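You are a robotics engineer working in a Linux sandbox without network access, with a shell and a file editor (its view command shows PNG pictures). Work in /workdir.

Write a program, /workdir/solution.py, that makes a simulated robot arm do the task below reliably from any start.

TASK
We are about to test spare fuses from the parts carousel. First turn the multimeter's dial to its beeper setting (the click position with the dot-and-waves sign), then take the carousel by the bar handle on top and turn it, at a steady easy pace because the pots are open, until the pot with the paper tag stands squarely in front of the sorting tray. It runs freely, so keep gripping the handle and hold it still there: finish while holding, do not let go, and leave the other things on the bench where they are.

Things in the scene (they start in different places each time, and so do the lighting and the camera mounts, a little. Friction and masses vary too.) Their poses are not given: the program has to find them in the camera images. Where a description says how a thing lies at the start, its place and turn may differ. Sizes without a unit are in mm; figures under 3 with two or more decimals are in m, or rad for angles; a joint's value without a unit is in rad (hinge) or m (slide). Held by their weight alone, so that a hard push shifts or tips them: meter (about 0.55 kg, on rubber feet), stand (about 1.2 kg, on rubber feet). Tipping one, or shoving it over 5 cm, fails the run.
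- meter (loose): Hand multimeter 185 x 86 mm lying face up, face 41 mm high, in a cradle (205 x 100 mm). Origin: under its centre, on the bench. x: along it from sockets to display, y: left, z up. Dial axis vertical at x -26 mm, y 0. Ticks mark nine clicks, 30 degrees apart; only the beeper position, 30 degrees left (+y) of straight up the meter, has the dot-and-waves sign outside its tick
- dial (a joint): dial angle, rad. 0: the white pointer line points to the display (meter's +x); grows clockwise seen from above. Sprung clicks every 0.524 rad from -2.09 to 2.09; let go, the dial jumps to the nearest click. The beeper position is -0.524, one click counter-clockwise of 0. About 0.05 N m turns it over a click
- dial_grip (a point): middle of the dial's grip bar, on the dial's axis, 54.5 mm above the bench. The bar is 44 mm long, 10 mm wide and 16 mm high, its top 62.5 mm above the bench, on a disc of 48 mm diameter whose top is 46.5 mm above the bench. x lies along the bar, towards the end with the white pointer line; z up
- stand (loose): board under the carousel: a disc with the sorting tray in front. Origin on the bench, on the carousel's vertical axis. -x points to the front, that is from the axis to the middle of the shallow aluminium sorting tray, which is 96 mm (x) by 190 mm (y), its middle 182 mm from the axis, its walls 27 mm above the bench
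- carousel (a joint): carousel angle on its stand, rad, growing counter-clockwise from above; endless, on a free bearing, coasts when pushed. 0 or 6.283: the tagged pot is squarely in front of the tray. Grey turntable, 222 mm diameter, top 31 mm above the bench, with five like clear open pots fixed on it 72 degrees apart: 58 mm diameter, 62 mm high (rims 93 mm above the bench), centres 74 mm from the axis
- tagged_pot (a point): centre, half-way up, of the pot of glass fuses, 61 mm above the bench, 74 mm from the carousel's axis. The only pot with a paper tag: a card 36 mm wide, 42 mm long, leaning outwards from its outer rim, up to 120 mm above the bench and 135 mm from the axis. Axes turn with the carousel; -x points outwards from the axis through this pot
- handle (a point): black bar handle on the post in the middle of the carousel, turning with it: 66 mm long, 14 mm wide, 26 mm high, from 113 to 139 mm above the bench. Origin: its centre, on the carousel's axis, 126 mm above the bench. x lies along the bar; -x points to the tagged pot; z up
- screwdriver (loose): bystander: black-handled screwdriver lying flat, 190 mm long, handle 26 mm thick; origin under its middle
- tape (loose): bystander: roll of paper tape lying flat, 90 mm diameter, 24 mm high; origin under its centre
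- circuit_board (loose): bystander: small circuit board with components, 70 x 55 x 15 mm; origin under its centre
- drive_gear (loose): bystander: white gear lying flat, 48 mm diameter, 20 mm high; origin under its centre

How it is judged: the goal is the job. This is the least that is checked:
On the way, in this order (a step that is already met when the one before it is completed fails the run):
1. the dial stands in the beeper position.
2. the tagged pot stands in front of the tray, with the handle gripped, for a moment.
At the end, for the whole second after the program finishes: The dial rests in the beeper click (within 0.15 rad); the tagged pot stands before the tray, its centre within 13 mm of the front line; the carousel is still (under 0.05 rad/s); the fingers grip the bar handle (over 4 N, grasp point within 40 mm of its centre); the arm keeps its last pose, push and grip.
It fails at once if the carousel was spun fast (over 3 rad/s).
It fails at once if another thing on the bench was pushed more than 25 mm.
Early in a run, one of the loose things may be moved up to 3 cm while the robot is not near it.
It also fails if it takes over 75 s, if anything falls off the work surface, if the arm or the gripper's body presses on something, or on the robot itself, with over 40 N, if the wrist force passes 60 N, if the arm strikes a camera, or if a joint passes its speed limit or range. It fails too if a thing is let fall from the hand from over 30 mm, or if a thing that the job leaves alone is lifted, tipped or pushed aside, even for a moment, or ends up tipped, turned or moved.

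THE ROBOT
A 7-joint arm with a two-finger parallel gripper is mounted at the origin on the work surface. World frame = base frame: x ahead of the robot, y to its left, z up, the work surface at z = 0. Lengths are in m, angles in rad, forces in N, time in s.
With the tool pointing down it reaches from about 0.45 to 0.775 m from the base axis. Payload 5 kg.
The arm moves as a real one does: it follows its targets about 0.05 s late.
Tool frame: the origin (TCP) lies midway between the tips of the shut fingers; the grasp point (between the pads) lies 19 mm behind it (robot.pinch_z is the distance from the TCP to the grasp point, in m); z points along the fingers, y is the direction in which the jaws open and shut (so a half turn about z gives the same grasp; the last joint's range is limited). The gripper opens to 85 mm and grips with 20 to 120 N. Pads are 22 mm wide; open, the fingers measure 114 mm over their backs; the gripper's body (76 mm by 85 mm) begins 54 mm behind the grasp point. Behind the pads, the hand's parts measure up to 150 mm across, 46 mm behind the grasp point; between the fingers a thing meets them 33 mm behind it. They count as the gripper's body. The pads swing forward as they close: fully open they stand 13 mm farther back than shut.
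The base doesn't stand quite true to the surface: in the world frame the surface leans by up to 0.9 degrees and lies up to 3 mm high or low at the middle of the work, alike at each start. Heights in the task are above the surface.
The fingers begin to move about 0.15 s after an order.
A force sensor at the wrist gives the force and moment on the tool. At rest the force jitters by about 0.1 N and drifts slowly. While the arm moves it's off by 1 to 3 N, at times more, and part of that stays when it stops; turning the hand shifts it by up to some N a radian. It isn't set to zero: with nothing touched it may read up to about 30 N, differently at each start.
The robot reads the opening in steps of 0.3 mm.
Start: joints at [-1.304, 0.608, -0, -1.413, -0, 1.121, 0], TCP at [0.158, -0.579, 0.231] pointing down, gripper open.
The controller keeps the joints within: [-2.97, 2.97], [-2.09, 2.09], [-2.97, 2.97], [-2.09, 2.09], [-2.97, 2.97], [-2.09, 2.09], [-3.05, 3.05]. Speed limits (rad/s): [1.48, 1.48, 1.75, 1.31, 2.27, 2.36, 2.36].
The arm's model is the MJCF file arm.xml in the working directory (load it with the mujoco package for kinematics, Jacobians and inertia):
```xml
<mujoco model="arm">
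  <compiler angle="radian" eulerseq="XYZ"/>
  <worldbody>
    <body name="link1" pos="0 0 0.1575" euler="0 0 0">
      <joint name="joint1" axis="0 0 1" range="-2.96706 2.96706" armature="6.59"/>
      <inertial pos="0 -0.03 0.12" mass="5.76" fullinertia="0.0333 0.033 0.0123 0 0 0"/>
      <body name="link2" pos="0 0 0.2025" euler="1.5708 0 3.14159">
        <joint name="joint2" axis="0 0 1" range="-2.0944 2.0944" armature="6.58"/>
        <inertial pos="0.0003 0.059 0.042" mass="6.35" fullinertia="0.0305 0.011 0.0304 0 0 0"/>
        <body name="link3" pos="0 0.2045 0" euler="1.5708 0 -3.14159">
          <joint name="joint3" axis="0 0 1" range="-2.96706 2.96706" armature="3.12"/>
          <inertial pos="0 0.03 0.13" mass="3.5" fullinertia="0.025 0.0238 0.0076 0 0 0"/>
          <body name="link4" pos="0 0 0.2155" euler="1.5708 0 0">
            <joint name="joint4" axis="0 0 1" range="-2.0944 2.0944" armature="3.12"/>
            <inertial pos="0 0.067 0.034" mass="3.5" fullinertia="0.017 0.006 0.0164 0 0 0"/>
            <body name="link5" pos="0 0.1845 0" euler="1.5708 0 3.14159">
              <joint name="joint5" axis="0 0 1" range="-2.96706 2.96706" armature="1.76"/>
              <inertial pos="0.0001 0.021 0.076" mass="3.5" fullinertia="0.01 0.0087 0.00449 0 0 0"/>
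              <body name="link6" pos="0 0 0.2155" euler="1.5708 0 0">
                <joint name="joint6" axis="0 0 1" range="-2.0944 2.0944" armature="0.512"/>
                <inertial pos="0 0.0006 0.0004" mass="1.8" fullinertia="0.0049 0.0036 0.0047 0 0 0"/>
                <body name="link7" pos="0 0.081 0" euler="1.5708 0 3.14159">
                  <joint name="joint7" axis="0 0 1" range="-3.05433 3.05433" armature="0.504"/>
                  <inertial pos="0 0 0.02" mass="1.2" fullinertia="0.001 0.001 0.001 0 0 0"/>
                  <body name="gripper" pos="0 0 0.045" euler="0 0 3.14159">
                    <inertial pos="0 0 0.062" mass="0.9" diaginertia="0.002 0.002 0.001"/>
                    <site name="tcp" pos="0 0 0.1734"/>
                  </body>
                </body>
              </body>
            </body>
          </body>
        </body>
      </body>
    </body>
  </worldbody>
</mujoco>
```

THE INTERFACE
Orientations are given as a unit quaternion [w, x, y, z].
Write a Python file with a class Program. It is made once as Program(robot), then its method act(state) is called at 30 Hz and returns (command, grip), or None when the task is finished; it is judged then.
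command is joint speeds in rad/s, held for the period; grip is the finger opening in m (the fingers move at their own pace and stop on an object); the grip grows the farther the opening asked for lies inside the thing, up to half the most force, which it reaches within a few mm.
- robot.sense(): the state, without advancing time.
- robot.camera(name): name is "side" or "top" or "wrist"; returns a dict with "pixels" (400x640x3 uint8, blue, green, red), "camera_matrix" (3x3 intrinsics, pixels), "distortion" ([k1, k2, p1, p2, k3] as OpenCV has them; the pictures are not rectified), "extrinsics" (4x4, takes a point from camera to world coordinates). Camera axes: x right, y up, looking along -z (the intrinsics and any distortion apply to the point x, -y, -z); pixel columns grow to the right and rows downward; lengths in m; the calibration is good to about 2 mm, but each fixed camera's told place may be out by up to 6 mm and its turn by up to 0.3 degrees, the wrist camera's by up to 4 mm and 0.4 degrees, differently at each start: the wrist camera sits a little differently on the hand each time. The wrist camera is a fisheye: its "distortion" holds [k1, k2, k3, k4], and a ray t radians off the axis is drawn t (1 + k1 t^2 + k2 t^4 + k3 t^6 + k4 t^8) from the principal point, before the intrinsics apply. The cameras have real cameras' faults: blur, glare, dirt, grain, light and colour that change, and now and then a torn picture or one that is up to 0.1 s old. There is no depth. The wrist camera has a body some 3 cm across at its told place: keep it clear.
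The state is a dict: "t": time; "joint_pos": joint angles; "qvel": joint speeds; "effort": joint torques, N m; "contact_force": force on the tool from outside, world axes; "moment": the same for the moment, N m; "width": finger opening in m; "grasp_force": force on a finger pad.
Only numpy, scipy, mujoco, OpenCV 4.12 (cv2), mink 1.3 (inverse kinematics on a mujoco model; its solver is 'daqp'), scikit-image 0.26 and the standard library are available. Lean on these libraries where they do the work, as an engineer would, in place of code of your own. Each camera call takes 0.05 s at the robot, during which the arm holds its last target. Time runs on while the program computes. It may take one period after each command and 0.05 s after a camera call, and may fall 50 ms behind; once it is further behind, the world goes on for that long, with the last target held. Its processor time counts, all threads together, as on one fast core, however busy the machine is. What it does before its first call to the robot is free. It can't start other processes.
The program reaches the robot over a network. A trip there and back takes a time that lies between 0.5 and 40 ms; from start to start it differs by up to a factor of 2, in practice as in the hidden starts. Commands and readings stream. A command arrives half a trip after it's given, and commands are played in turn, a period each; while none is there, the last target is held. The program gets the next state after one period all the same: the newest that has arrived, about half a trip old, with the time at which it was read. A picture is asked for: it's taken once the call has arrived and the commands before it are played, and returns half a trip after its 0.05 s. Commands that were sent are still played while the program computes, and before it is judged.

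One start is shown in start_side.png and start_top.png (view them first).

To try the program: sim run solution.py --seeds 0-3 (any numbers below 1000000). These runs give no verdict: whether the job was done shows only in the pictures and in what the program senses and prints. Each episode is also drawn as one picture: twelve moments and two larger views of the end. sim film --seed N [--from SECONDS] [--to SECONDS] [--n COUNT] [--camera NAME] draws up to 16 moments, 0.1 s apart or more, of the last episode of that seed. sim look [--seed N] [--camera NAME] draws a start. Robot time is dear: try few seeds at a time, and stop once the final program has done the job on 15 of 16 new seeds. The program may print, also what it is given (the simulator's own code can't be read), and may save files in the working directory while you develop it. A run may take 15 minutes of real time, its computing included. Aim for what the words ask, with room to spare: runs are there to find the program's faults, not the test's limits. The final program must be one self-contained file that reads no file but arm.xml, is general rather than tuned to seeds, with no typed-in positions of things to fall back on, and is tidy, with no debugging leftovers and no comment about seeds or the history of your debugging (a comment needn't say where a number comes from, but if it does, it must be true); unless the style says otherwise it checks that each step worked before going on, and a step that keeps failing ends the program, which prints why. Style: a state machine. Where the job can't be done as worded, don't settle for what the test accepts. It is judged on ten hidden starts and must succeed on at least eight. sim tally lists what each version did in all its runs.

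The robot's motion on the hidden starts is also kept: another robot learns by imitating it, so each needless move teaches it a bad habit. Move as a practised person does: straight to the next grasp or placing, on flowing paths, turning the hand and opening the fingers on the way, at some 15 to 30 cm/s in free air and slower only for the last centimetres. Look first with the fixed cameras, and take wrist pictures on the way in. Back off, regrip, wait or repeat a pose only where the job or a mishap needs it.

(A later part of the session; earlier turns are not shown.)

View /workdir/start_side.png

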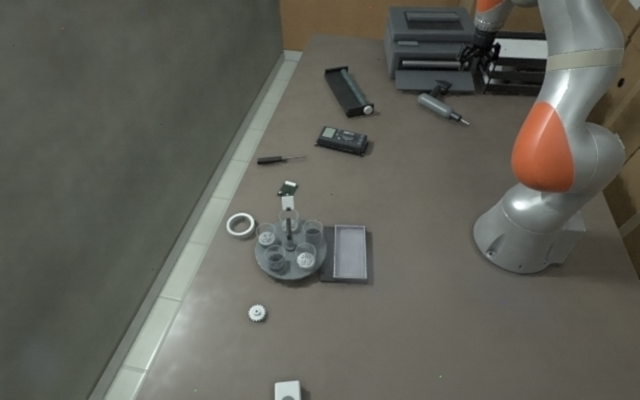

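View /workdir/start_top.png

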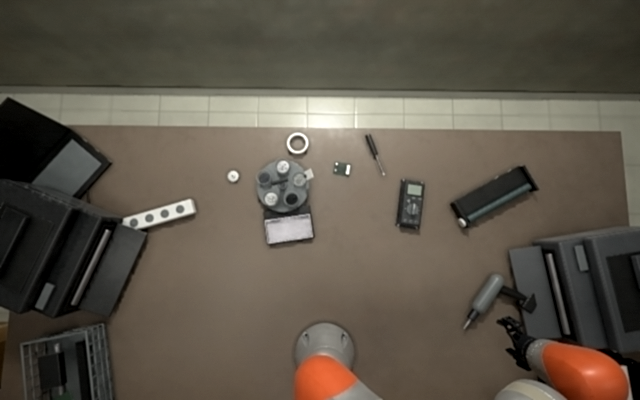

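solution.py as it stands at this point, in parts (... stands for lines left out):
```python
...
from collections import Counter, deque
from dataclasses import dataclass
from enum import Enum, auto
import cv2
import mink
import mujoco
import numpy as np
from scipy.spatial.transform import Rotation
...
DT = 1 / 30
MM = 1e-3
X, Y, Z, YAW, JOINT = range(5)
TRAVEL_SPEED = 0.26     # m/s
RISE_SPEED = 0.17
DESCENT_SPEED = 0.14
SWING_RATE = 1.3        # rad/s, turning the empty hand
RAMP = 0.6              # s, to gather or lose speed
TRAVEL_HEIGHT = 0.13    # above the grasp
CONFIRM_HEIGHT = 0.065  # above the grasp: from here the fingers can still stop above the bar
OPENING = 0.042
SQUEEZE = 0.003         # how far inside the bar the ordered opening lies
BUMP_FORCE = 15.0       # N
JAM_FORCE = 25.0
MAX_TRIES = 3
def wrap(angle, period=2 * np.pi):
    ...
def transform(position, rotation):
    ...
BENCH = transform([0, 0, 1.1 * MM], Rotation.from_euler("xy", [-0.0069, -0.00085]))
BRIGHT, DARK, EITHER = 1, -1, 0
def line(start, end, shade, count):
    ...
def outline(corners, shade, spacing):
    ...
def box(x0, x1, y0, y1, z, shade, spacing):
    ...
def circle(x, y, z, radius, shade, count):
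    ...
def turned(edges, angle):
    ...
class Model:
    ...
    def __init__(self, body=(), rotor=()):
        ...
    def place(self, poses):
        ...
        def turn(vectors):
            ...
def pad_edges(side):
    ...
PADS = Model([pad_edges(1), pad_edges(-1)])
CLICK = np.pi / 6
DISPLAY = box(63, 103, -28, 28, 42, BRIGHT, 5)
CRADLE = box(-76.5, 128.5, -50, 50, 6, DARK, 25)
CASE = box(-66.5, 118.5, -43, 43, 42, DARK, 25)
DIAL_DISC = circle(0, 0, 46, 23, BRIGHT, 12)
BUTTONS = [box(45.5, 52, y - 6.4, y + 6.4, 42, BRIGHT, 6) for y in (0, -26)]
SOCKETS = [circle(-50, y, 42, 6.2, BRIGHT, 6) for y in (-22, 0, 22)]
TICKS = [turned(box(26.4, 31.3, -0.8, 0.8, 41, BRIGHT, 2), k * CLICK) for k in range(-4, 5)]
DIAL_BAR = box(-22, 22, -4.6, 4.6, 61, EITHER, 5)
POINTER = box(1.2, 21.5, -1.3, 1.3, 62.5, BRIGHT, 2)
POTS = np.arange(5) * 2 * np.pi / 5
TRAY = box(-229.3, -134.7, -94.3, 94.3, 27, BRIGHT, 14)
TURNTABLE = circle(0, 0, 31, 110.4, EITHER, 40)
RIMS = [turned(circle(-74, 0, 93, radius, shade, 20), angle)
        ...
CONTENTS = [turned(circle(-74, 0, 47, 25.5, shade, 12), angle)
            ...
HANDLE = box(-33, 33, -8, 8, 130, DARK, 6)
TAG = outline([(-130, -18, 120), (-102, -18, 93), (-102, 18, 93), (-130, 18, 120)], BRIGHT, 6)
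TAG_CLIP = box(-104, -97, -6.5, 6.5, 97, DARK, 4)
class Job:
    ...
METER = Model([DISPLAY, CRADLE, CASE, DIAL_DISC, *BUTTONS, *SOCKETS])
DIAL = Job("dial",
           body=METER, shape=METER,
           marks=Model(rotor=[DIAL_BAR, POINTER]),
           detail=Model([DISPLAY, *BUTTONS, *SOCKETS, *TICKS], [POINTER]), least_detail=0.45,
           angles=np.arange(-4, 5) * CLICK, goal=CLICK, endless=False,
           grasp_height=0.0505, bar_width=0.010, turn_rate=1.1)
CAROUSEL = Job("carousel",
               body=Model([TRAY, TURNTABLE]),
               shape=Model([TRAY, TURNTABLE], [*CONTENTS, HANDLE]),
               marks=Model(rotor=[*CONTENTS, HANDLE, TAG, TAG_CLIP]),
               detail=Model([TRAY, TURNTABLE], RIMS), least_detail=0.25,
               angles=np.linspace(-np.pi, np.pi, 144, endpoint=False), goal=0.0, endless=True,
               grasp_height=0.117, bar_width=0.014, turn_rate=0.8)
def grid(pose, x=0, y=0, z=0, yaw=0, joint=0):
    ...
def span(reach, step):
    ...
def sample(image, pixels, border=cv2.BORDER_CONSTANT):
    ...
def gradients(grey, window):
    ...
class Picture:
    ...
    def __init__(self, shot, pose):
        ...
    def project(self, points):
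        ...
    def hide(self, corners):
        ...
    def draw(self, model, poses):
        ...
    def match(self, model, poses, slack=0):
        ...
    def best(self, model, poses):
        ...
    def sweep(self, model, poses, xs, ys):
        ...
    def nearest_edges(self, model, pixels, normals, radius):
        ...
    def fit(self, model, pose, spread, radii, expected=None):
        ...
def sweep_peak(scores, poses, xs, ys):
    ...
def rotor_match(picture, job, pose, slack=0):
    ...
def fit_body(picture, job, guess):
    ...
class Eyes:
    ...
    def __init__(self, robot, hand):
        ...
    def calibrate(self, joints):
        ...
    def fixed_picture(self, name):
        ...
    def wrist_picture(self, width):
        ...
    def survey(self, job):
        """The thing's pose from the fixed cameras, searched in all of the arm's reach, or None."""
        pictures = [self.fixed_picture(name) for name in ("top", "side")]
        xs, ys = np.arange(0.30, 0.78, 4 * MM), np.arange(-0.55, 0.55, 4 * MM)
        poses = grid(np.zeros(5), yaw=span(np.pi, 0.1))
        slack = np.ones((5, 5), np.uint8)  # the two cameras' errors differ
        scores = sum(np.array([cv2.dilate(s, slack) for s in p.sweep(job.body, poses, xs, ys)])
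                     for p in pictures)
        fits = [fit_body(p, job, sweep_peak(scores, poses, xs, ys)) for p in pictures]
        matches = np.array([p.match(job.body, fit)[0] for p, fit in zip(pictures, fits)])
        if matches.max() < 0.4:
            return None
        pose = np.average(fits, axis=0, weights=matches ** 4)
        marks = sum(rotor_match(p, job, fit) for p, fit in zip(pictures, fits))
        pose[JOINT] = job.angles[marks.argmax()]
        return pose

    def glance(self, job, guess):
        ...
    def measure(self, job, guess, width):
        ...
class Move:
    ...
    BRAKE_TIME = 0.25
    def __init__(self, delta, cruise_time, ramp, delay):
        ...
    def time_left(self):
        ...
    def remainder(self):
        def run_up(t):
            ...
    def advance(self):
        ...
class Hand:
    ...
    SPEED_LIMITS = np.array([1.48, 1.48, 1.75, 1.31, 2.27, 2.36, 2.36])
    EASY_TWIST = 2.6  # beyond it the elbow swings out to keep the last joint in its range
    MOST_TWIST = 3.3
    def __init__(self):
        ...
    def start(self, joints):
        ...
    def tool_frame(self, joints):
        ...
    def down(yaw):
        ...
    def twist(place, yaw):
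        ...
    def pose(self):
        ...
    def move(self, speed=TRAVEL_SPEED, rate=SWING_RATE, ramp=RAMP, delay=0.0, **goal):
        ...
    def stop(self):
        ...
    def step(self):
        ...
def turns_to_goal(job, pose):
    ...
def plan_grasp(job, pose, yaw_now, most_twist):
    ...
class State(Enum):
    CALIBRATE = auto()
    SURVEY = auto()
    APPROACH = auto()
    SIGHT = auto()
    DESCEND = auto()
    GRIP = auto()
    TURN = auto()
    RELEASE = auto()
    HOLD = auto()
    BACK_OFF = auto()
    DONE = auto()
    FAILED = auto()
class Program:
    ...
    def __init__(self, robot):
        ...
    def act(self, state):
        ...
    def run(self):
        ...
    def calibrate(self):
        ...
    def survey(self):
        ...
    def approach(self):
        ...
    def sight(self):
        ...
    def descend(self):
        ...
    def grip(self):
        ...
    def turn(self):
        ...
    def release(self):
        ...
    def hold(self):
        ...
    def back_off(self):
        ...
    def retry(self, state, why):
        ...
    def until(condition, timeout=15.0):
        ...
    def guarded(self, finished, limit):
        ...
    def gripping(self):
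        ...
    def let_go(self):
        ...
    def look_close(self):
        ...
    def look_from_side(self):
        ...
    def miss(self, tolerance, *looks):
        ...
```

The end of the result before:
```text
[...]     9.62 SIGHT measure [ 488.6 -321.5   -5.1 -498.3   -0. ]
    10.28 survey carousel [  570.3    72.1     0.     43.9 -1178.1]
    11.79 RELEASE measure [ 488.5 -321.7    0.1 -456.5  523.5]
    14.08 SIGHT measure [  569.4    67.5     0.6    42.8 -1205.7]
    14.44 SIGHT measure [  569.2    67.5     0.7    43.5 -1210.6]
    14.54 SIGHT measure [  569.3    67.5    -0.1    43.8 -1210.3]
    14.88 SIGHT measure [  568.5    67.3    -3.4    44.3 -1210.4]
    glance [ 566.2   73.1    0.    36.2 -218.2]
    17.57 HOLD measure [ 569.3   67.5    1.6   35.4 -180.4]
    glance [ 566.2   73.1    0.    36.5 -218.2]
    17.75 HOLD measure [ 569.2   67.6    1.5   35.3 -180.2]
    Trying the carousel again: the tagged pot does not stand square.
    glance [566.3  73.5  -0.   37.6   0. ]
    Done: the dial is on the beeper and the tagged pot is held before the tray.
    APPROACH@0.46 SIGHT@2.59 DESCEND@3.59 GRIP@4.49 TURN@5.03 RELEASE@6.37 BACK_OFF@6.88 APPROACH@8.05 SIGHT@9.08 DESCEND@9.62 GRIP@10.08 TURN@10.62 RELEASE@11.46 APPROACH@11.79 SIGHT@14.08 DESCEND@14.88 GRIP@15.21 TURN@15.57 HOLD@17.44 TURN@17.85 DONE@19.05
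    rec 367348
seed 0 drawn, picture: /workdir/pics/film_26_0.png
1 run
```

```bash
cd /workdir; sed -i 's/if matches.max() < 0.4:/if matches.max() < 0.33:/' solution.py; python dev/replay.py 367348 | sed -n 5,7p; awk 'length>101{print FILENAME": "FNR}' solution.py; sed -n '290,700p' solution.py
```

```bash
cd /workdir; sim run solution.py --seeds 100-107
```

```text
367348 APPR dial OK  [ 488.3 -321.2   -0.  -455.1    0. ] det 0.76 marks 0.61 alt 0.35  21ms
367348 SIGH dial OK  [ 488.6 -321.5   -5.1 -498.3   -0. ] det 0.66 marks 0.70 alt 0.37  21ms
367348 RELE dial OK  [ 488.5 -321.7    0.1 -456.5  523.5] det 0.93 marks 0.91 alt 0.42  20ms
solution.py: 241
solution.py: 457
solution.py: 605
solution.py: 700
        """Pull the model on to the edges; spread is how far from the expected pose it may lie."""
        expected, prior = pose if expected is None else expected, 1 / np.square(spread)
        for radius in radii:
            pixels, normals = self.draw(model, pose)
            miss, trust = self.nearest_edges(model, pixels, normals, radius)
            nudged = self.project(model.place(pose + 1e-4 * np.eye(5))[0])
            jacobian = ((nudged - pixels) * normals).sum(-1).T / 1e-4
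            step = np.zeros(5)
            for _ in range(5):
                weight = trust / (1 + ((miss - jacobian @ step) / (0.3 * radius)) ** 2)
                step = np.linalg.solve(jacobian.T * weight @ jacobian + np.diag(prior),
                                       jacobian.T @ (weight * miss) + prior * (expected - pose))
            pose = pose + step
        return pose


def sweep_peak(scores, poses, xs, ys):
    k, j, i = np.unravel_index(scores.argmax(), scores.shape)
    return np.r_[xs[i], ys[j], poses[k, Z:]]


def rotor_match(picture, job, pose, slack=0):
    """The match of the rotor's marks at each angle at which it can rest."""
    return picture.match(job.marks, grid(pose * [1, 1, 1, 1, 0], joint=job.angles), slack)


def fit_body(picture, job, guess):
    """The body's pose in a fixed camera's picture, whose calibration may be some mm out."""
    near = grid(guess, x=span(15 * MM, 3 * MM), y=span(15 * MM, 3 * MM), yaw=span(0.05, 0.05))
    return picture.fit(job.body, picture.best(job.body, near), [0.01, 0.01, 1e-5, 0.1, 1], [2, 1.5])


class Eyes:
    """Finds the things with the fixed cameras and measures them with the wrist camera."""

    def __init__(self, robot, hand):
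        self.robot, self.hand = robot, hand
        self.told_mount = None  # the wrist camera in the tool frame, as the robot tells it
        self.mount = None       # the same, as the pads in its picture show it

    def calibrate(self, joints):
        """Correct the wrist camera's mount from the open pads, if seen. The arm must stand still."""
        shot = self.robot.camera("wrist")
        self.told_mount = np.linalg.inv(self.hand.tool_frame(joints)) @ shot["extrinsics"]
        picture = Picture(shot, self.told_mount)
        shift = picture.best(PADS, grid(np.zeros(5), x=span(8 * MM, 0.8 * MM),
                                        y=span(6 * MM, 0.6 * MM), z=span(3 * MM, 3 * MM)))
        shift = picture.fit(PADS, shift, [0.01, 0.01, 0.01, 0.003, 1], [4, 3, 2, 2])
        seen = picture.match(PADS, shift)[0] > 0.65
        error = transform(shift[:3], Rotation.from_euler("z", shift[YAW])) if seen else np.eye(4)
        self.mount = np.linalg.inv(error) @ self.told_mount
        return seen

    def fixed_picture(self, name):
        shot = self.robot.camera(name)
        return Picture(shot, np.linalg.inv(BENCH) @ shot["extrinsics"])

    def wrist_picture(self, width):
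        shot = self.robot.camera("wrist")
        tool = np.linalg.inv(BENCH) @ shot["extrinsics"] @ np.linalg.inv(self.told_mount)
        picture = Picture(shot, tool @ self.mount)
        finger = np.array([(x, y, z) for x in (-13, 13)
                           for y, z in ((-2, 1), (15, 1), (-2, -70), (55, -70))]) * MM
        for side in (1, -1):
            corners = (finger + [0, width / 2, 0]) * [1, side, 1]
            picture.hide(corners @ tool[:3, :3].T + tool[:3, 3])
        return picture

    def survey(self, job):
        """The thing's pose from the fixed cameras, searched in all of the arm's reach, or None."""
        pictures = [self.fixed_picture(name) for name in ("top", "side")]
        xs, ys = np.arange(0.30, 0.78, 4 * MM), np.arange(-0.55, 0.55, 4 * MM)
        poses = grid(np.zeros(5), yaw=span(np.pi, 0.1))
        slack = np.ones((5, 5), np.uint8)  # the two cameras' errors differ
        scores = sum(np.array([cv2.dilate(s, slack) for s in p.sweep(job.body, poses, xs, ys)])
                     for p in pictures)
        fits = [fit_body(p, job, sweep_peak(scores, poses, xs, ys)) for p in pictures]
        matches = np.array([p.match(job.body, fit)[0] for p, fit in zip(pictures, fits)])
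        if matches.max() < 0.33:
            return None
        pose = np.average(fits, axis=0, weights=matches ** 4)
        marks = sum(rotor_match(p, job, fit) for p, fit in zip(pictures, fits))
        pose[JOINT] = job.angles[marks.argmax()]
        return pose

    def glance(self, job, guess):
        """The thing's pose from the side camera, which the arm does not block, or None."""
        picture = self.fixed_picture("side")
        pose = fit_body(picture, job, guess * [1, 1, 0, 1, 1])
        marks = rotor_match(picture, job, pose)
        pose[JOINT] = job.angles[marks.argmax()]
        return pose if min(picture.match(job.body, pose)[0], marks.max()) > 0.3 else None

    def measure(self, job, guess, width):
        """The thing's pose from a wrist picture, searched for some cm around the guess, or None."""
        picture = self.wrist_picture(width)
        guess = guess * [1, 1, 0, 1, 1]
        xs, ys = guess[X] + span(0.054, 3 * MM), guess[Y] + span(0.054, 3 * MM)
        poses = grid(guess, yaw=span(0.3, 0.06))
        found = sweep_peak(picture.sweep(job.shape, poses, xs, ys), poses, xs, ys)
        # The height is left free because an old picture was taken from higher up.
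        spread = [0.01, 0.01, 0.01, 0.02, 0.1 if job.endless else 0.001]
        pose = picture.best(job.shape, np.array([picture.fit(job.shape, start, spread, [10, 7, 4])
                                                 for start in (guess, found)]))
        # Glare can wash the marks out, so they overrule the guess only when clearly better.
        marks = rotor_match(picture, job, pose, slack=2)
        pose[JOINT] = job.angles[np.argmax(marks - 0.05 * np.abs(wrap(job.angles - guess[JOINT])))]
        pose = picture.best(job.detail, grid(pose, x=span(3 * MM, MM), y=span(3 * MM, MM),
                                             z=span(3 * MM, 3 * MM)))
        # With the tray out of view, the stand keeps the yaw it was last seen with.
        expected = np.r_[pose[:3], guess[YAW], pose[JOINT]]
        pose = picture.fit(job.detail, pose, spread, [3, 3, 2, 2], expected)
        believed = (picture.match(job.detail, pose)[0] > job.least_detail
                    and picture.match(job.marks, pose, slack=2)[0] > 0.25)
        return pose if believed else None


# ----------------------------------------------------------------------------------- motion

class Move:
    """A smooth displacement of the hand. Moves that overlap in time add up."""

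    BRAKE_TIME = 0.25

    def __init__(self, delta, cruise_time, ramp, delay):
        self.delta, self.ramp = delta, ramp
        self.duration = max(cruise_time, ramp) + ramp
        self.time, self.pace, self.paused = -delay, 1.0, False

    @property
    def time_left(self):
        return max(self.duration - self.time, 0.0)

    @property
    def remainder(self):
        def run_up(t):
            u = np.clip(t / self.ramp, 0, 1)
            return self.ramp * (u - np.sin(np.pi * u) / np.pi) / 2 + max(t - self.ramp, 0)

        braking = self.duration - self.ramp
        return self.delta * (1 - (run_up(self.time) - run_up(self.time - braking)) / braking)

    def advance(self):
        self.pace = np.clip(self.pace + (-DT if self.paused else DT) / self.BRAKE_TIME, 0, 1)
        self.time += DT * self.pace


class Hand:
    """Adds up the moves under way and turns the result into joint speeds."""

    SPEED_LIMITS = np.array([1.48, 1.48, 1.75, 1.31, 2.27, 2.36, 2.36])
    EASY_TWIST = 2.6  # beyond it the elbow swings out to keep the last joint in its range
    MOST_TWIST = 3.3

    def __init__(self):
        self.model = mujoco.MjModel.from_xml_path("arm.xml")
        self.target = mink.Configuration(self.model)
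        self.reach = mink.FrameTask("tcp", "site", position_cost=1, orientation_cost=1)
        self.elbow = mink.PostureTask(self.model, cost=[0, 0, 0.05, 0, 0, 0, 0])
        self.limits = [mink.ConfigurationLimit(self.model, min_distance_from_limits=0.03)]
        self.moves, self.goal, self.opening = [], None, 0.085
        self.lean = None  # of the hand off the bench's normal at the start; it fades out

    def start(self, joints):
        self.target.update(joints)
        tool = np.linalg.inv(BENCH) @ self.tool_frame(joints)
        self.goal = np.r_[tool[:3, 3], np.arctan2(tool[1, 0], tool[0, 0])]
        self.lean = (Rotation.from_matrix(tool[:3, :3]) * self.down(self.goal[YAW]).inv()).as_rotvec()

    def tool_frame(self, joints):
        arm = mink.Configuration(self.model, joints)
        return arm.get_transform_frame_to_world("tcp", "site").as_matrix()

    @staticmethod
    def down(yaw):
        return Rotation.from_euler("xz", [np.pi, yaw])

    @staticmethod
    def twist(place, yaw):
        """The last joint's angle for this place and yaw, were the elbow upright."""
        return np.arctan2(place[Y], place[X]) - yaw

    @property
    def pose(self):
        return self.goal - sum(move.remainder for move in self.moves)

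    def move(self, speed=TRAVEL_SPEED, rate=SWING_RATE, ramp=RAMP, delay=0.0, **goal):
        """Start a move that changes the given ones of x, y, z and yaw."""
        new = np.array([goal.get(axis, old) for axis, old in zip(("x", "y", "z", "yaw"), self.goal)])
        delta, self.goal = new - self.goal, new
        cruise_time = max(np.linalg.norm(delta[:3]) / speed, abs(delta[YAW]) / rate)
        self.moves.append(Move(delta, cruise_time, ramp, delay))
        return self.moves[-1]

    def stop(self):
        self.goal, self.moves = self.pose, []

    def step(self):
        """Joint speeds for the next period."""
        for move in self.moves:
            move.advance()
        self.moves = [move for move in self.moves if move.time_left > 0]
        pose = self.pose
        self.lean *= 0.9
        turn = Rotation.from_rotvec(self.lean) * self.down(pose[YAW])
        self.reach.set_target(mink.SE3.from_matrix(BENCH @ transform(pose[:3], turn)))
        twist = self.twist(pose, pose[YAW])
        swing = -1.4 * np.sign(twist) * max(abs(twist) - self.EASY_TWIST, 0) ** 2
        self.elbow.set_target(np.array([0, 0, swing, 0, 0, 0, 0]))
        before = self.target.q
        for _ in range(2):
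            speeds = mink.solve_ik(self.target, [self.reach, self.elbow], DT, "daqp", 1e-6,
                                   limits=self.limits)
            self.target.integrate_inplace(speeds, DT)
        speeds = (self.target.q - before) / DT
        speeds /= max(1, np.max(np.abs(speeds) / (0.85 * self.SPEED_LIMITS)))
        self.target.update(before + speeds * DT)
        return speeds


def turns_to_goal(job, pose):
    """The turns that bring the rotor to its goal, the shortest first."""
    turn = wrap(job.goal - pose[JOINT])
    return [turn, turn - np.copysign(2 * np.pi, turn)] if job.endless else [job.goal - pose[JOINT]]


def plan_grasp(job, pose, yaw_now, most_twist):
    """The hand's yaw on the bar and the turn to follow: the least turning the wrist allows."""
    yaws = yaw_now + wrap(pose[YAW] + pose[JOINT] - yaw_now, np.pi) + np.pi * np.arange(-2, 3)
    plans = [(yaw, turn) for yaw in yaws for turn in turns_to_goal(job, pose)
             if max(abs(Hand.twist(pose, yaw)), abs(Hand.twist(pose, yaw + turn))) <= most_twist]
    return min(plans, key=lambda plan: abs(plan[0] - yaw_now) + 3 * abs(plan[1]))


# ---------------------------------------------------------------------------- state machine

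class State(Enum):
    CALIBRATE = auto()
    SURVEY = auto()
    APPROACH = auto()
    SIGHT = auto()
    DESCEND = auto()
    GRIP = auto()
    TURN = auto()
    RELEASE = auto()
    HOLD = auto()
    BACK_OFF = auto()
    DONE = auto()
    FAILED = auto()


class Program:
    """Each state is a generator method: it yields once a period and returns the next state."""

    def __init__(self, robot):
        self.hand = Hand()
        self.eyes = Eyes(robot, self.hand)
        self.job = DIAL
        self.poses = {DIAL: None, CAROUSEL: None}
        self.descent = None
        self.turn_ahead = 0.0
        self.failures = Counter()
        self.state = State.CALIBRATE
        self.sensed = None
        self.forces = deque(maxlen=3)
        self.machine = self.run()

    def act(self, state):
        self.sensed = state
        self.forces.append(state["contact_force"])
        if next(self.machine, False) is False:
            return None
        return self.hand.step(), self.hand.opening

    def run(self):
        self.hand.start(self.sensed["joint_pos"])
        while self.state not in (State.DONE, State.FAILED):
            self.state = yield from getattr(self, self.state.name.lower())()

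    # States

    def calibrate(self):
        for _ in range(MAX_TRIES):
            if self.eyes.calibrate(self.sensed["joint_pos"]):
                break
            yield
        else:
            print("The finger pads are not clear in the wrist picture: using the mount as told.")
        return State.SURVEY

    def survey(self):
        self.poses[self.job] = self.eyes.survey(self.job)
        yield
        if self.poses[self.job] is None:
            return self.retry(State.SURVEY, "the fixed cameras do not show it")
        return State.APPROACH

    def approach(self):
        """Travel to above the bar, turning the hand on the way, and curve into the descent."""
        hand, job, pose = self.hand, self.job, self.poses[self.job]
        hand.opening = OPENING
        yaw, self.turn_ahead = plan_grasp(job, pose, hand.goal[YAW], np.pi + 0.01)
        height = job.grasp_height + TRAVEL_HEIGHT
        climb = height - hand.goal[Z]
        if climb > 0.01:
            hand.move(z=height, speed=RISE_SPEED, ramp=0.4)
            travel = hand.move(x=pose[X], y=pose[Y], yaw=yaw, delay=0.25)
        else:
            travel = hand.move(x=pose[X], y=pose[Y], z=height, yaw=yaw)
        yield from self.until(lambda: travel.time_left < 0.65)
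        self.descent = hand.move(z=job.grasp_height, speed=DESCENT_SPEED)
        yield from self.until(lambda: travel.time_left < 0.17)
        return State.SIGHT

    def sight(self):
        """Aim by wrist pictures until two agree. The descent pauses only while the aim is in doubt."""
        hand, job, last = self.hand, self.job, None
        for _ in range(6):
            pose = self.look_close()
            if pose is None:
                self.descent.paused, last = True, None
                yield
                continue
            self.poses[job] = pose
            yaw, self.turn_ahead = plan_grasp(job, pose, hand.goal[YAW], Hand.MOST_TWIST)
            shift, swing = np.linalg.norm(pose[:2] - hand.goal[:2]), abs(yaw - hand.goal[YAW])
            aim = hand.move(x=pose[X], y=pose[Y], yaw=yaw, speed=0.12, ramp=0.2)
            if last is not None and shift < 5 * MM and swing < 0.1:
                self.descent.paused = False
                return State.DESCEND
            self.descent.paused = last is not None or aim.duration > 0.7
            last = pose
            yield
            yield from self.until(lambda: aim.time_left < 0.15 and (
                self.descent.paused or hand.pose[Z] < job.grasp_height + CONFIRM_HEIGHT))
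        self.poses[job] = None
        return self.retry(State.BACK_OFF, "the wrist camera does not show it clearly")

    def descend(self):
        """Finish the descent; it ends early by the time the fingers take to answer."""
        if not (yield from self.guarded(lambda: self.descent.time_left < 0.2, BUMP_FORCE)):
            return self.retry(State.BACK_OFF, "the fingers bumped into something")
        return State.GRIP

    def grip(self):
        self.hand.opening = self.job.bar_width - SQUEEZE
        yield from self.until(lambda: not self.hand.moves)
        if self.poses[CAROUSEL] is None:  # the arm stands still while the fingers close
            self.poses[CAROUSEL] = self.eyes.survey(CAROUSEL)
        if not (yield from self.until(self.gripping, timeout=1.5)):
            return self.retry(State.BACK_OFF, "the fingers did not close on the bar")
        return State.TURN

    def turn(self):
        turn = self.hand.move(yaw=self.hand.goal[YAW] + self.turn_ahead, rate=self.job.turn_rate,
                              ramp=RAMP if self.job.endless else 0.35)
        if not (yield from self.guarded(lambda: turn.time_left == 0, JAM_FORCE)):
            return self.retry(State.BACK_OFF, "it jammed while turning")
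        self.poses[self.job][JOINT] = self.job.goal
        return State.RELEASE if self.job is DIAL else State.HOLD

    def release(self):
        """Let go of the dial and see that it rests in the beeper click."""
        if not (yield from self.let_go()):
            return self.retry(State.RELEASE, "the fingers did not open")
        miss = yield from self.miss(0.15, self.look_close)
        if miss is None or abs(miss) > 0.15:
            return self.retry(State.BACK_OFF, "it is not seen in the beeper click")
        self.job = CAROUSEL
        return State.BACK_OFF if self.poses[CAROUSEL] is None else State.APPROACH

    def hold(self):
        """Keep the grip and see that the tagged pot stands before the tray."""
        yield from self.until(lambda: np.abs(self.sensed["qvel"]).max() < 0.01, timeout=0.5)
        miss = yield from self.miss(0.08, self.look_from_side, self.look_close)
        if miss is None or abs(miss) > 0.3 or not self.gripping():
            return self.retry(State.BACK_OFF, "the tagged pot is not seen held before the tray")
        if abs(miss) > 0.08:
            self.turn_ahead = -miss
            return self.retry(State.TURN, "the tagged pot does not stand square")
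        print("Done: the dial is on the beeper and the tagged pot is held before the tray.")
        return State.DONE

    def back_off(self):
        self.hand.stop()
        yield from self.let_go()
        rise = self.hand.move(z=self.job.grasp_height + TRAVEL_HEIGHT, speed=RISE_SPEED, ramp=0.4)
        yield from self.until(lambda: rise.time_left == 0)
        return State.SURVEY if self.poses[self.job] is None else State.APPROACH

    # Helpers

    def retry(self, state, why):
        key = self.job, self.state
        self.failures[key] += 1
        if self.failures[key] >= MAX_TRIES:
            print(f"Giving up on the {self.job.name}: {why}.")
            return State.FAILED
        print(f"Trying the {self.job.name} again: {why}.")
        return state

    @staticmethod
    def until(condition, timeout=15.0):
        for _ in range(round(timeout / DT)):
            if condition():
                return True
            yield
        return False

    def guarded(self, finished, limit):
        """Let the moves run until finished; stop them if the force changes by more than the limit."""
```

```text
seed 100: ran (12.94 s, 0.38 s of it while the program computed)
  peaks (forces smoothed over 0.04 s; joint_speed as a share of its limit): {'wrist_N': 9.15, 'joint_speed': 0.6}
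  printed:
    Done: the dial is on the beeper and the tagged pot is held before the tray.
seed 101: ran (12.62 s, 0.4 s of it while the program computed)
  peaks (forces smoothed over 0.04 s; joint_speed as a share of its limit): {'wrist_N': 7.94, 'joint_speed': 0.46}
  printed:
    Done: the dial is on the beeper and the tagged pot is held before the tray.
seed 102: ran (15.8 s, 0.41 s of it while the program computed)
  peaks (forces smoothed over 0.04 s; joint_speed as a share of its limit): {'wrist_N': 10.66, 'joint_speed': 0.46}
  printed:
    Done: the dial is on the beeper and the tagged pot is held before the tray.
seed 103: ran (15.17 s, 0.42 s of it while the program computed)
  peaks (forces smoothed over 0.04 s; joint_speed as a share of its limit): {'wrist_N': 10.11, 'joint_speed': 0.46}
  printed:
    Done: the dial is on the beeper and the tagged pot is held before the tray.
seed 104: ran (13.62 s, 0.37 s of it while the program computed)
  peaks (forces smoothed over 0.04 s; joint_speed as a share of its limit): {'wrist_N': 14.68, 'joint_speed': 0.46}
  printed:
    Done: the dial is on the beeper and the tagged pot is held before the tray.
seed 105: ran (14.12 s, 0.38 s of it while the program computed)
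  peaks (forces smoothed over 0.04 s; joint_speed as a share of its limit): {'wrist_N': 7.31, 'joint_speed': 0.46}
  printed:
    Done: the dial is on the beeper and the tagged pot is held before the tray.
seed 106: ran (15.32 s, 0.39 s of it while the program computed)
  peaks (forces smoothed over 0.04 s; joint_speed as a share of its limit): {'wrist_N': 9.69, 'joint_speed': 0.46}
  printed:
    Done: the dial is on the beeper and the tagged pot is held before the tray.
seed 107: ran (13.12 s, 0.4 s of it while the program computed)
  peaks (forces smoothed over 0.04 s; joint_speed as a share of its limit): {'wrist_N': 9.51, 'joint_speed': 0.46}
  printed:
    Done: the dial is on the beeper and the tagged pot is held before the tray.
seed 100 drawn, picture: /workdir/pics/film_34_100.png
seed 101 drawn, picture: /workdir/pics/film_34_101.png
seed 102 drawn, picture: /workdir/pics/film_34_102.png
seed 103 drawn, picture: /workdir/pics/film_34_103.png
seed 104 drawn, picture: /workdir/pics/film_34_104.png
seed 105 drawn, picture: /workdir/pics/film_34_105.png
seed 106 drawn, picture: /workdir/pics/film_34_106.png
seed 107 drawn, picture: /workdir/pics/film_34_107.png
8 run
```

```bash
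cd /workdir; sim run solution.py --seeds 108-115 | grep -v drawn; python - <<'E'
import cv2,glob,numpy as np
fs=sorted(glob.glob('pics/film_*_1[01][0-9].png'),key=lambda f:f[-7:]);ims=[]
for f in fs:
    im=cv2.imread(f);t=np.hstack([cv2.resize(im[675:1125,:600],(400,300)),cv2.resize(im[530:640,1010:1160],(330,300),interpolation=cv2.INTER_CUBIC),cv2.resize(im[850:1000,920:1030],(220,300),interpolation=cv2.INTER_CUBIC)]);cv2.putText(t,f[-7:-4],(5,290),0,.8,(0,255,255),2);ims.append(t)
for k in (0,1): cv2.imwrite(f'pics/end{k}.png',np.vstack([np.hstack(ims[i:i+2]) for i in range(8*k,8*k+8,2)]))
E
sim tally
```

View /workdir/pics/end0.png

View /workdir/pics/end1.png

```text
seed 108: ran (12.81 s, 0.42 s of it while the program computed)
  peaks (forces smoothed over 0.04 s; joint_speed as a share of its limit): {'wrist_N': 10.99, 'joint_speed': 0.46}
  printed:
    Done: the dial is on the beeper and the tagged pot is held before the tray.
seed 109: ran (14.19 s, 0.43 s of it while the program computed)
  peaks (forces smoothed over 0.04 s; joint_speed as a share of its limit): {'wrist_N': 8.83, 'joint_speed': 0.53}
  printed:
    Done: the dial is on the beeper and the tagged pot is held before the tray.
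seed 110: ran (13.97 s, 0.46 s of it while the program computed)
  peaks (forces smoothed over 0.04 s; joint_speed as a share of its limit): {'wrist_N': 7.19, 'joint_speed': 0.46}
  printed:
    Done: the dial is on the beeper and the tagged pot is held before the tray.
seed 111: ran (15.22 s, 0.45 s of it while the program computed)
  peaks (forces smoothed over 0.04 s; joint_speed as a share of its limit): {'wrist_N': 9.13, 'joint_speed': 0.46}
  printed:
    Done: the dial is on the beeper and the tagged pot is held before the tray.
seed 112: ran (14.94 s, 0.39 s of it while the program computed)
  peaks (forces smoothed over 0.04 s; joint_speed as a share of its limit): {'wrist_N': 10.79, 'joint_speed': 0.46}
  printed:
    Done: the dial is on the beeper and the tagged pot is held before the tray.
seed 113: ran (14.43 s, 0.43 s of it while the program computed)
  peaks (forces smoothed over 0.04 s; joint_speed as a share of its limit): {'wrist_N': 8.96, 'joint_speed': 0.46}
  printed:
    Done: the dial is on the beeper and the tagged pot is held before the tray.
seed 114: ran (13.5 s, 0.43 s of it while the program computed)
  peaks (forces smoothed over 0.04 s; joint_speed as a share of its limit): {'wrist_N': 6.87, 'joint_speed': 0.46}
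  printed:
    Done: the dial is on the beeper and the tagged pot is held before the tray.
seed 115: ran (14.75 s, 0.43 s of it while the program computed)
  peaks (forces smoothed over 0.04 s; joint_speed as a share of its limit): {'wrist_N': 8.45, 'joint_speed': 0.64}
  printed:
    Done: the dial is on the beeper and the tagged pot is held before the tray.
8 run
version 1, dev/grab.py: 12 runs, on seeds 0-11; peak wrist force 0 N, highest fall 0 mm, largest shift of a thing to be left alone 0 mm
version 2, dev/explore.py: 1 runs, on seeds 2; peak wrist force 19 N, highest fall 0 mm, largest shift of a thing to be left alone 0 mm
version 3, dev/traced.py: 4 runs, on seeds 0-3; peak wrist force 10 N, highest fall 0 mm, largest shift of a thing to be left alone 0 mm
version 4, dev/traced.py: 8 runs, on seeds 4-11; peak wrist force 11 N, highest fall 0 mm, largest shift of a thing to be left alone 0 mm
version 5, dev/faulty.py: 1 runs, on seeds 0; peak wrist force 9 N, highest fall 0 mm, largest shift of a thing to be left alone 0 mm
version 6, solution.py as it stands: 16 runs, on seeds 100-115; peak wrist force 15 N, highest fall 0 mm, largest shift of a thing to be left alone 0 mm
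```

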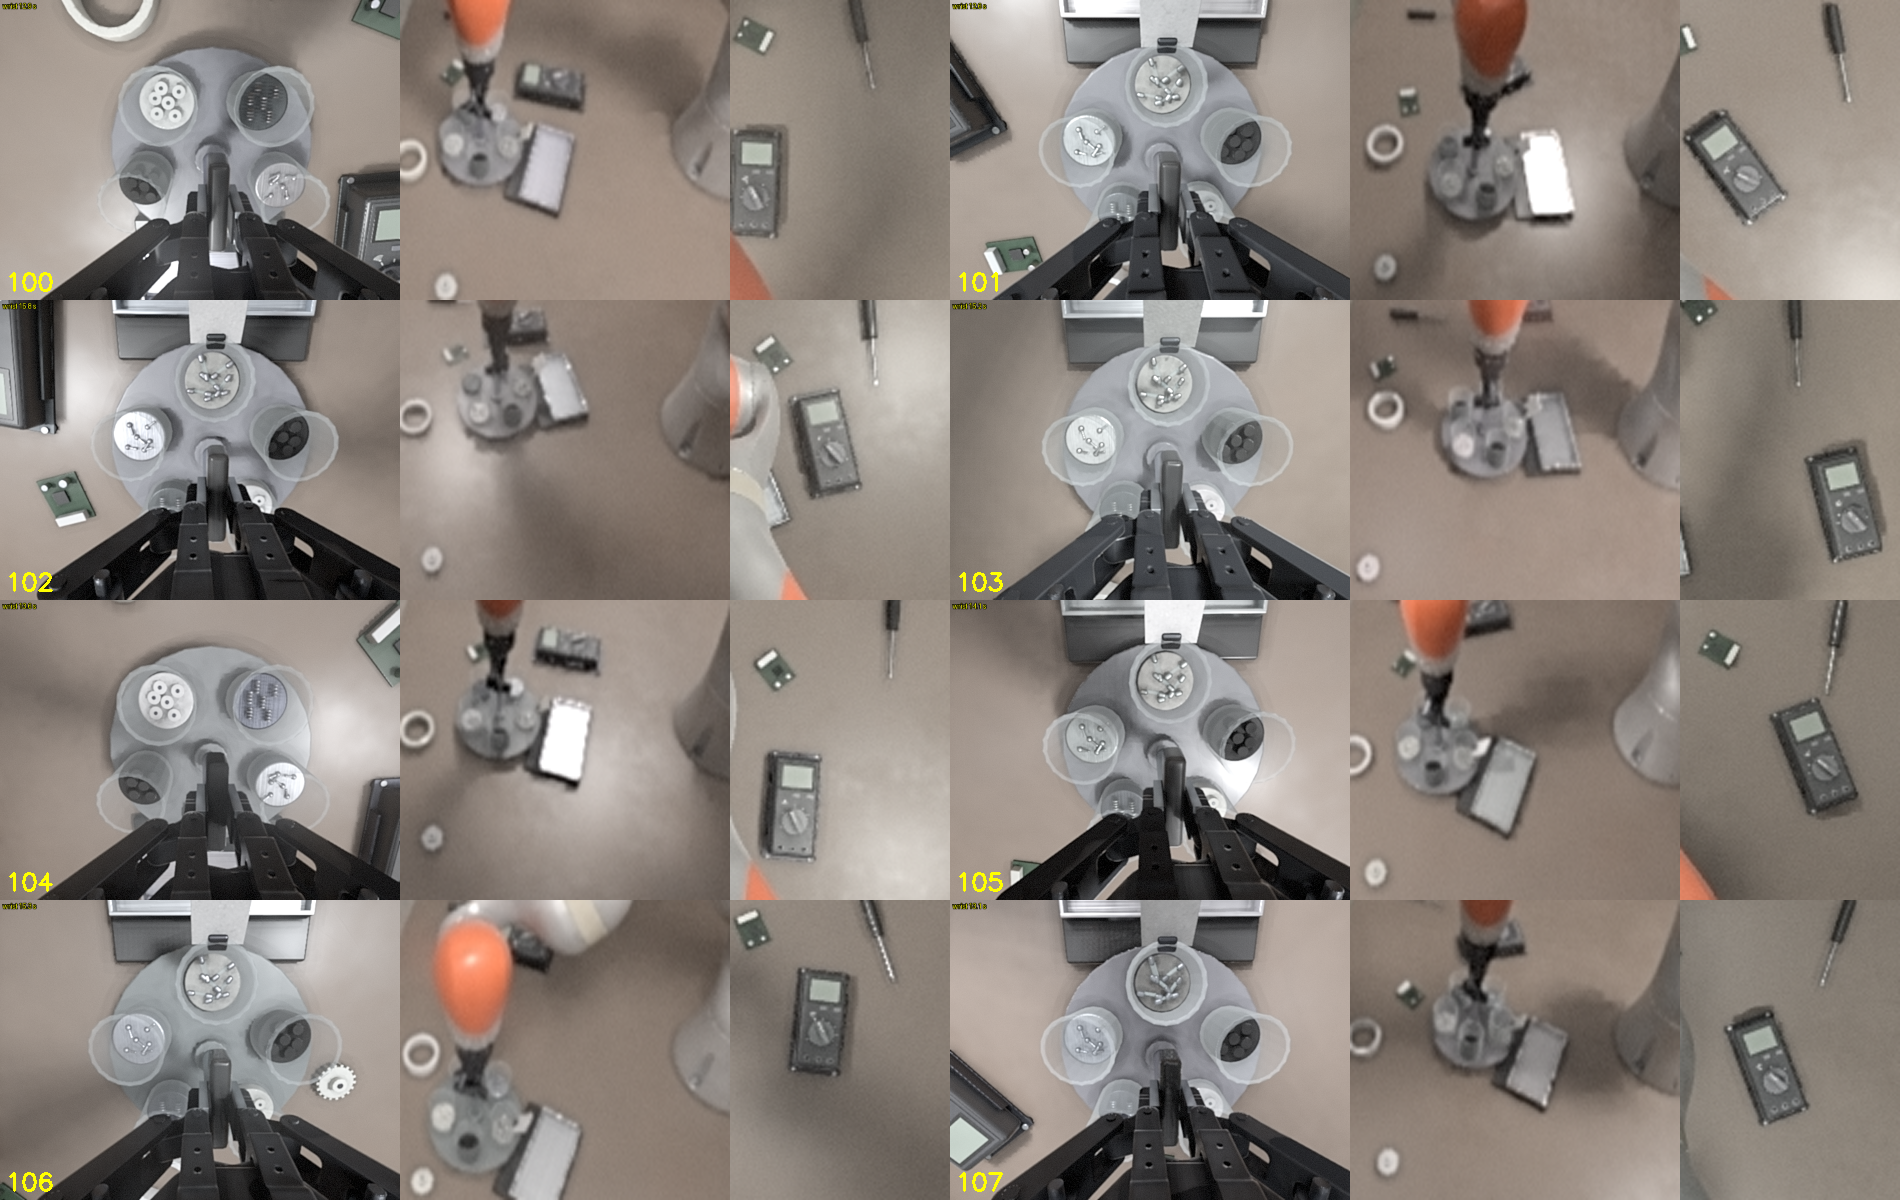

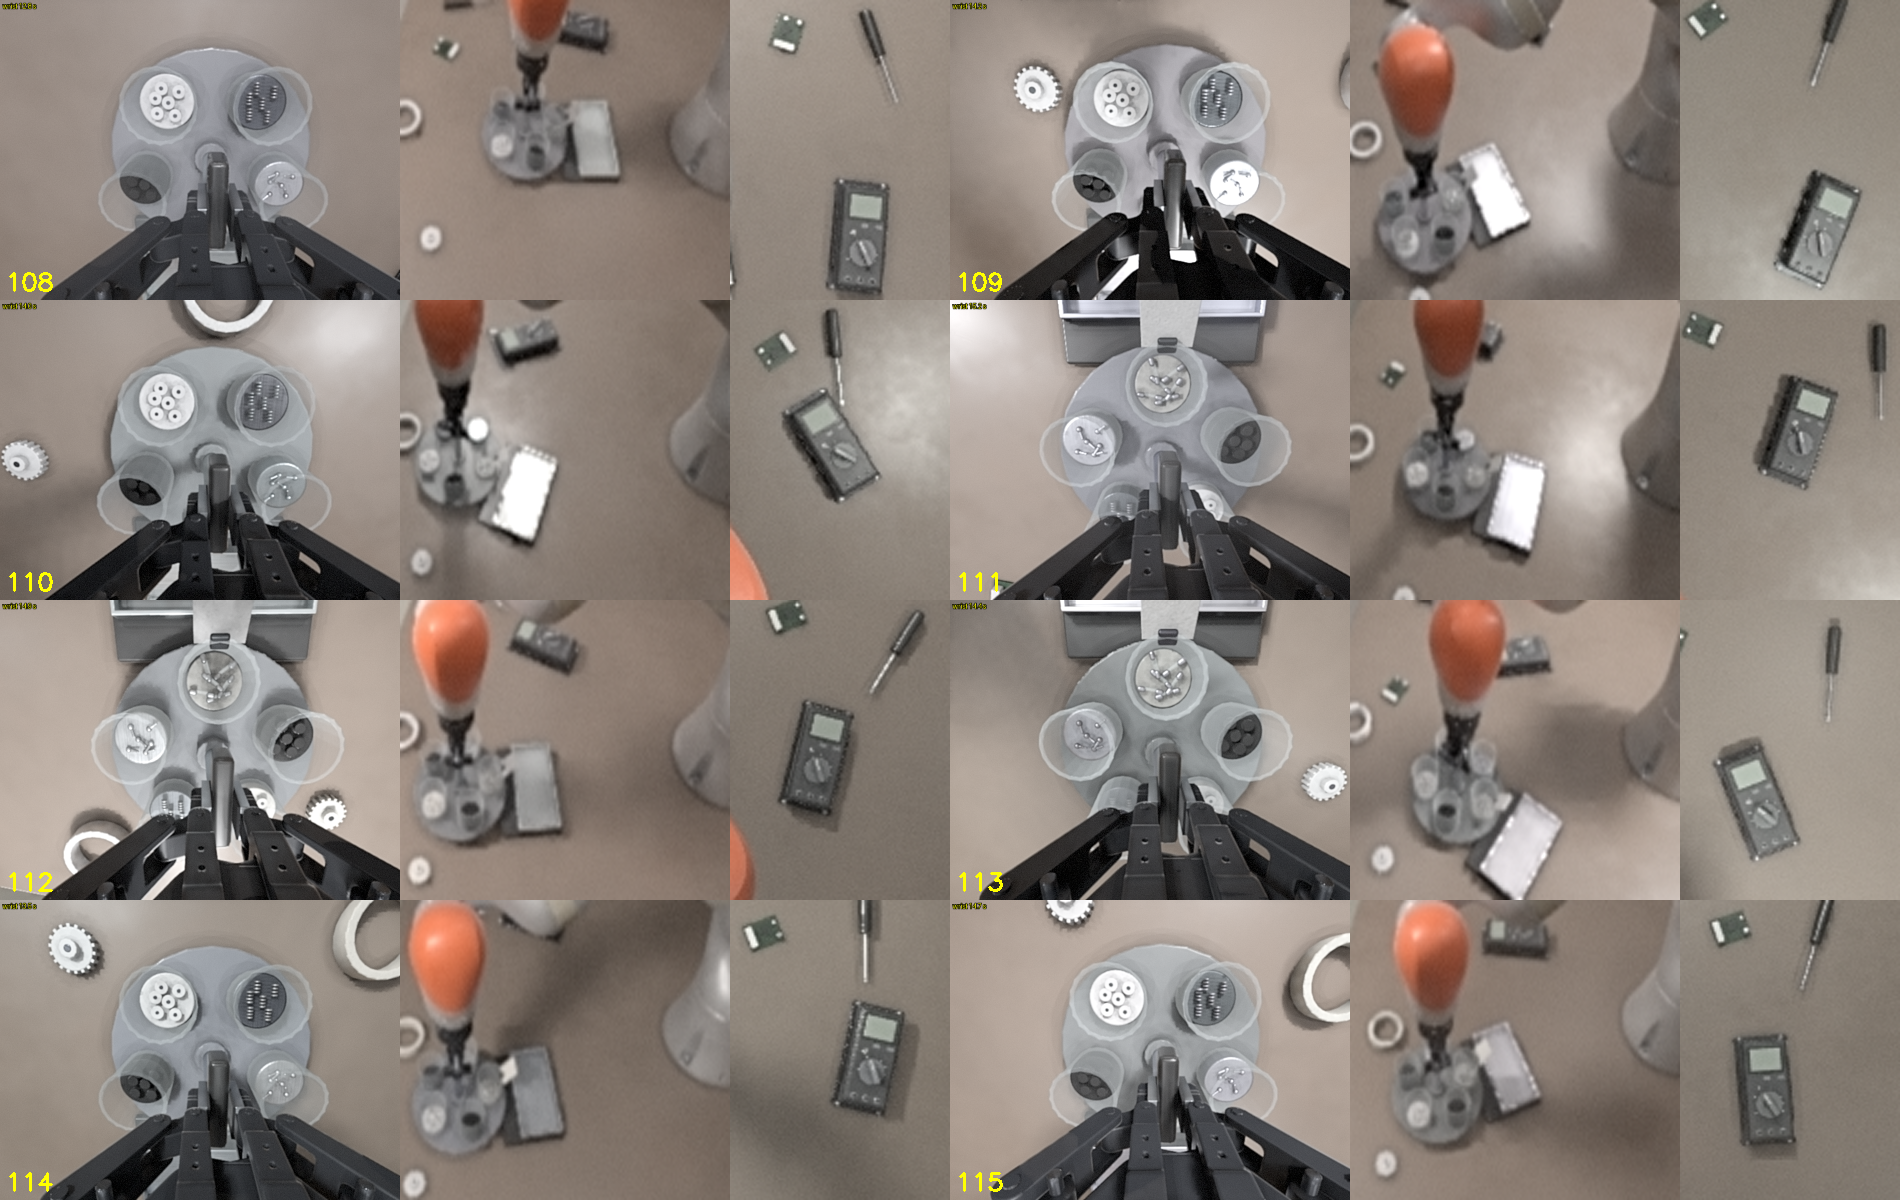

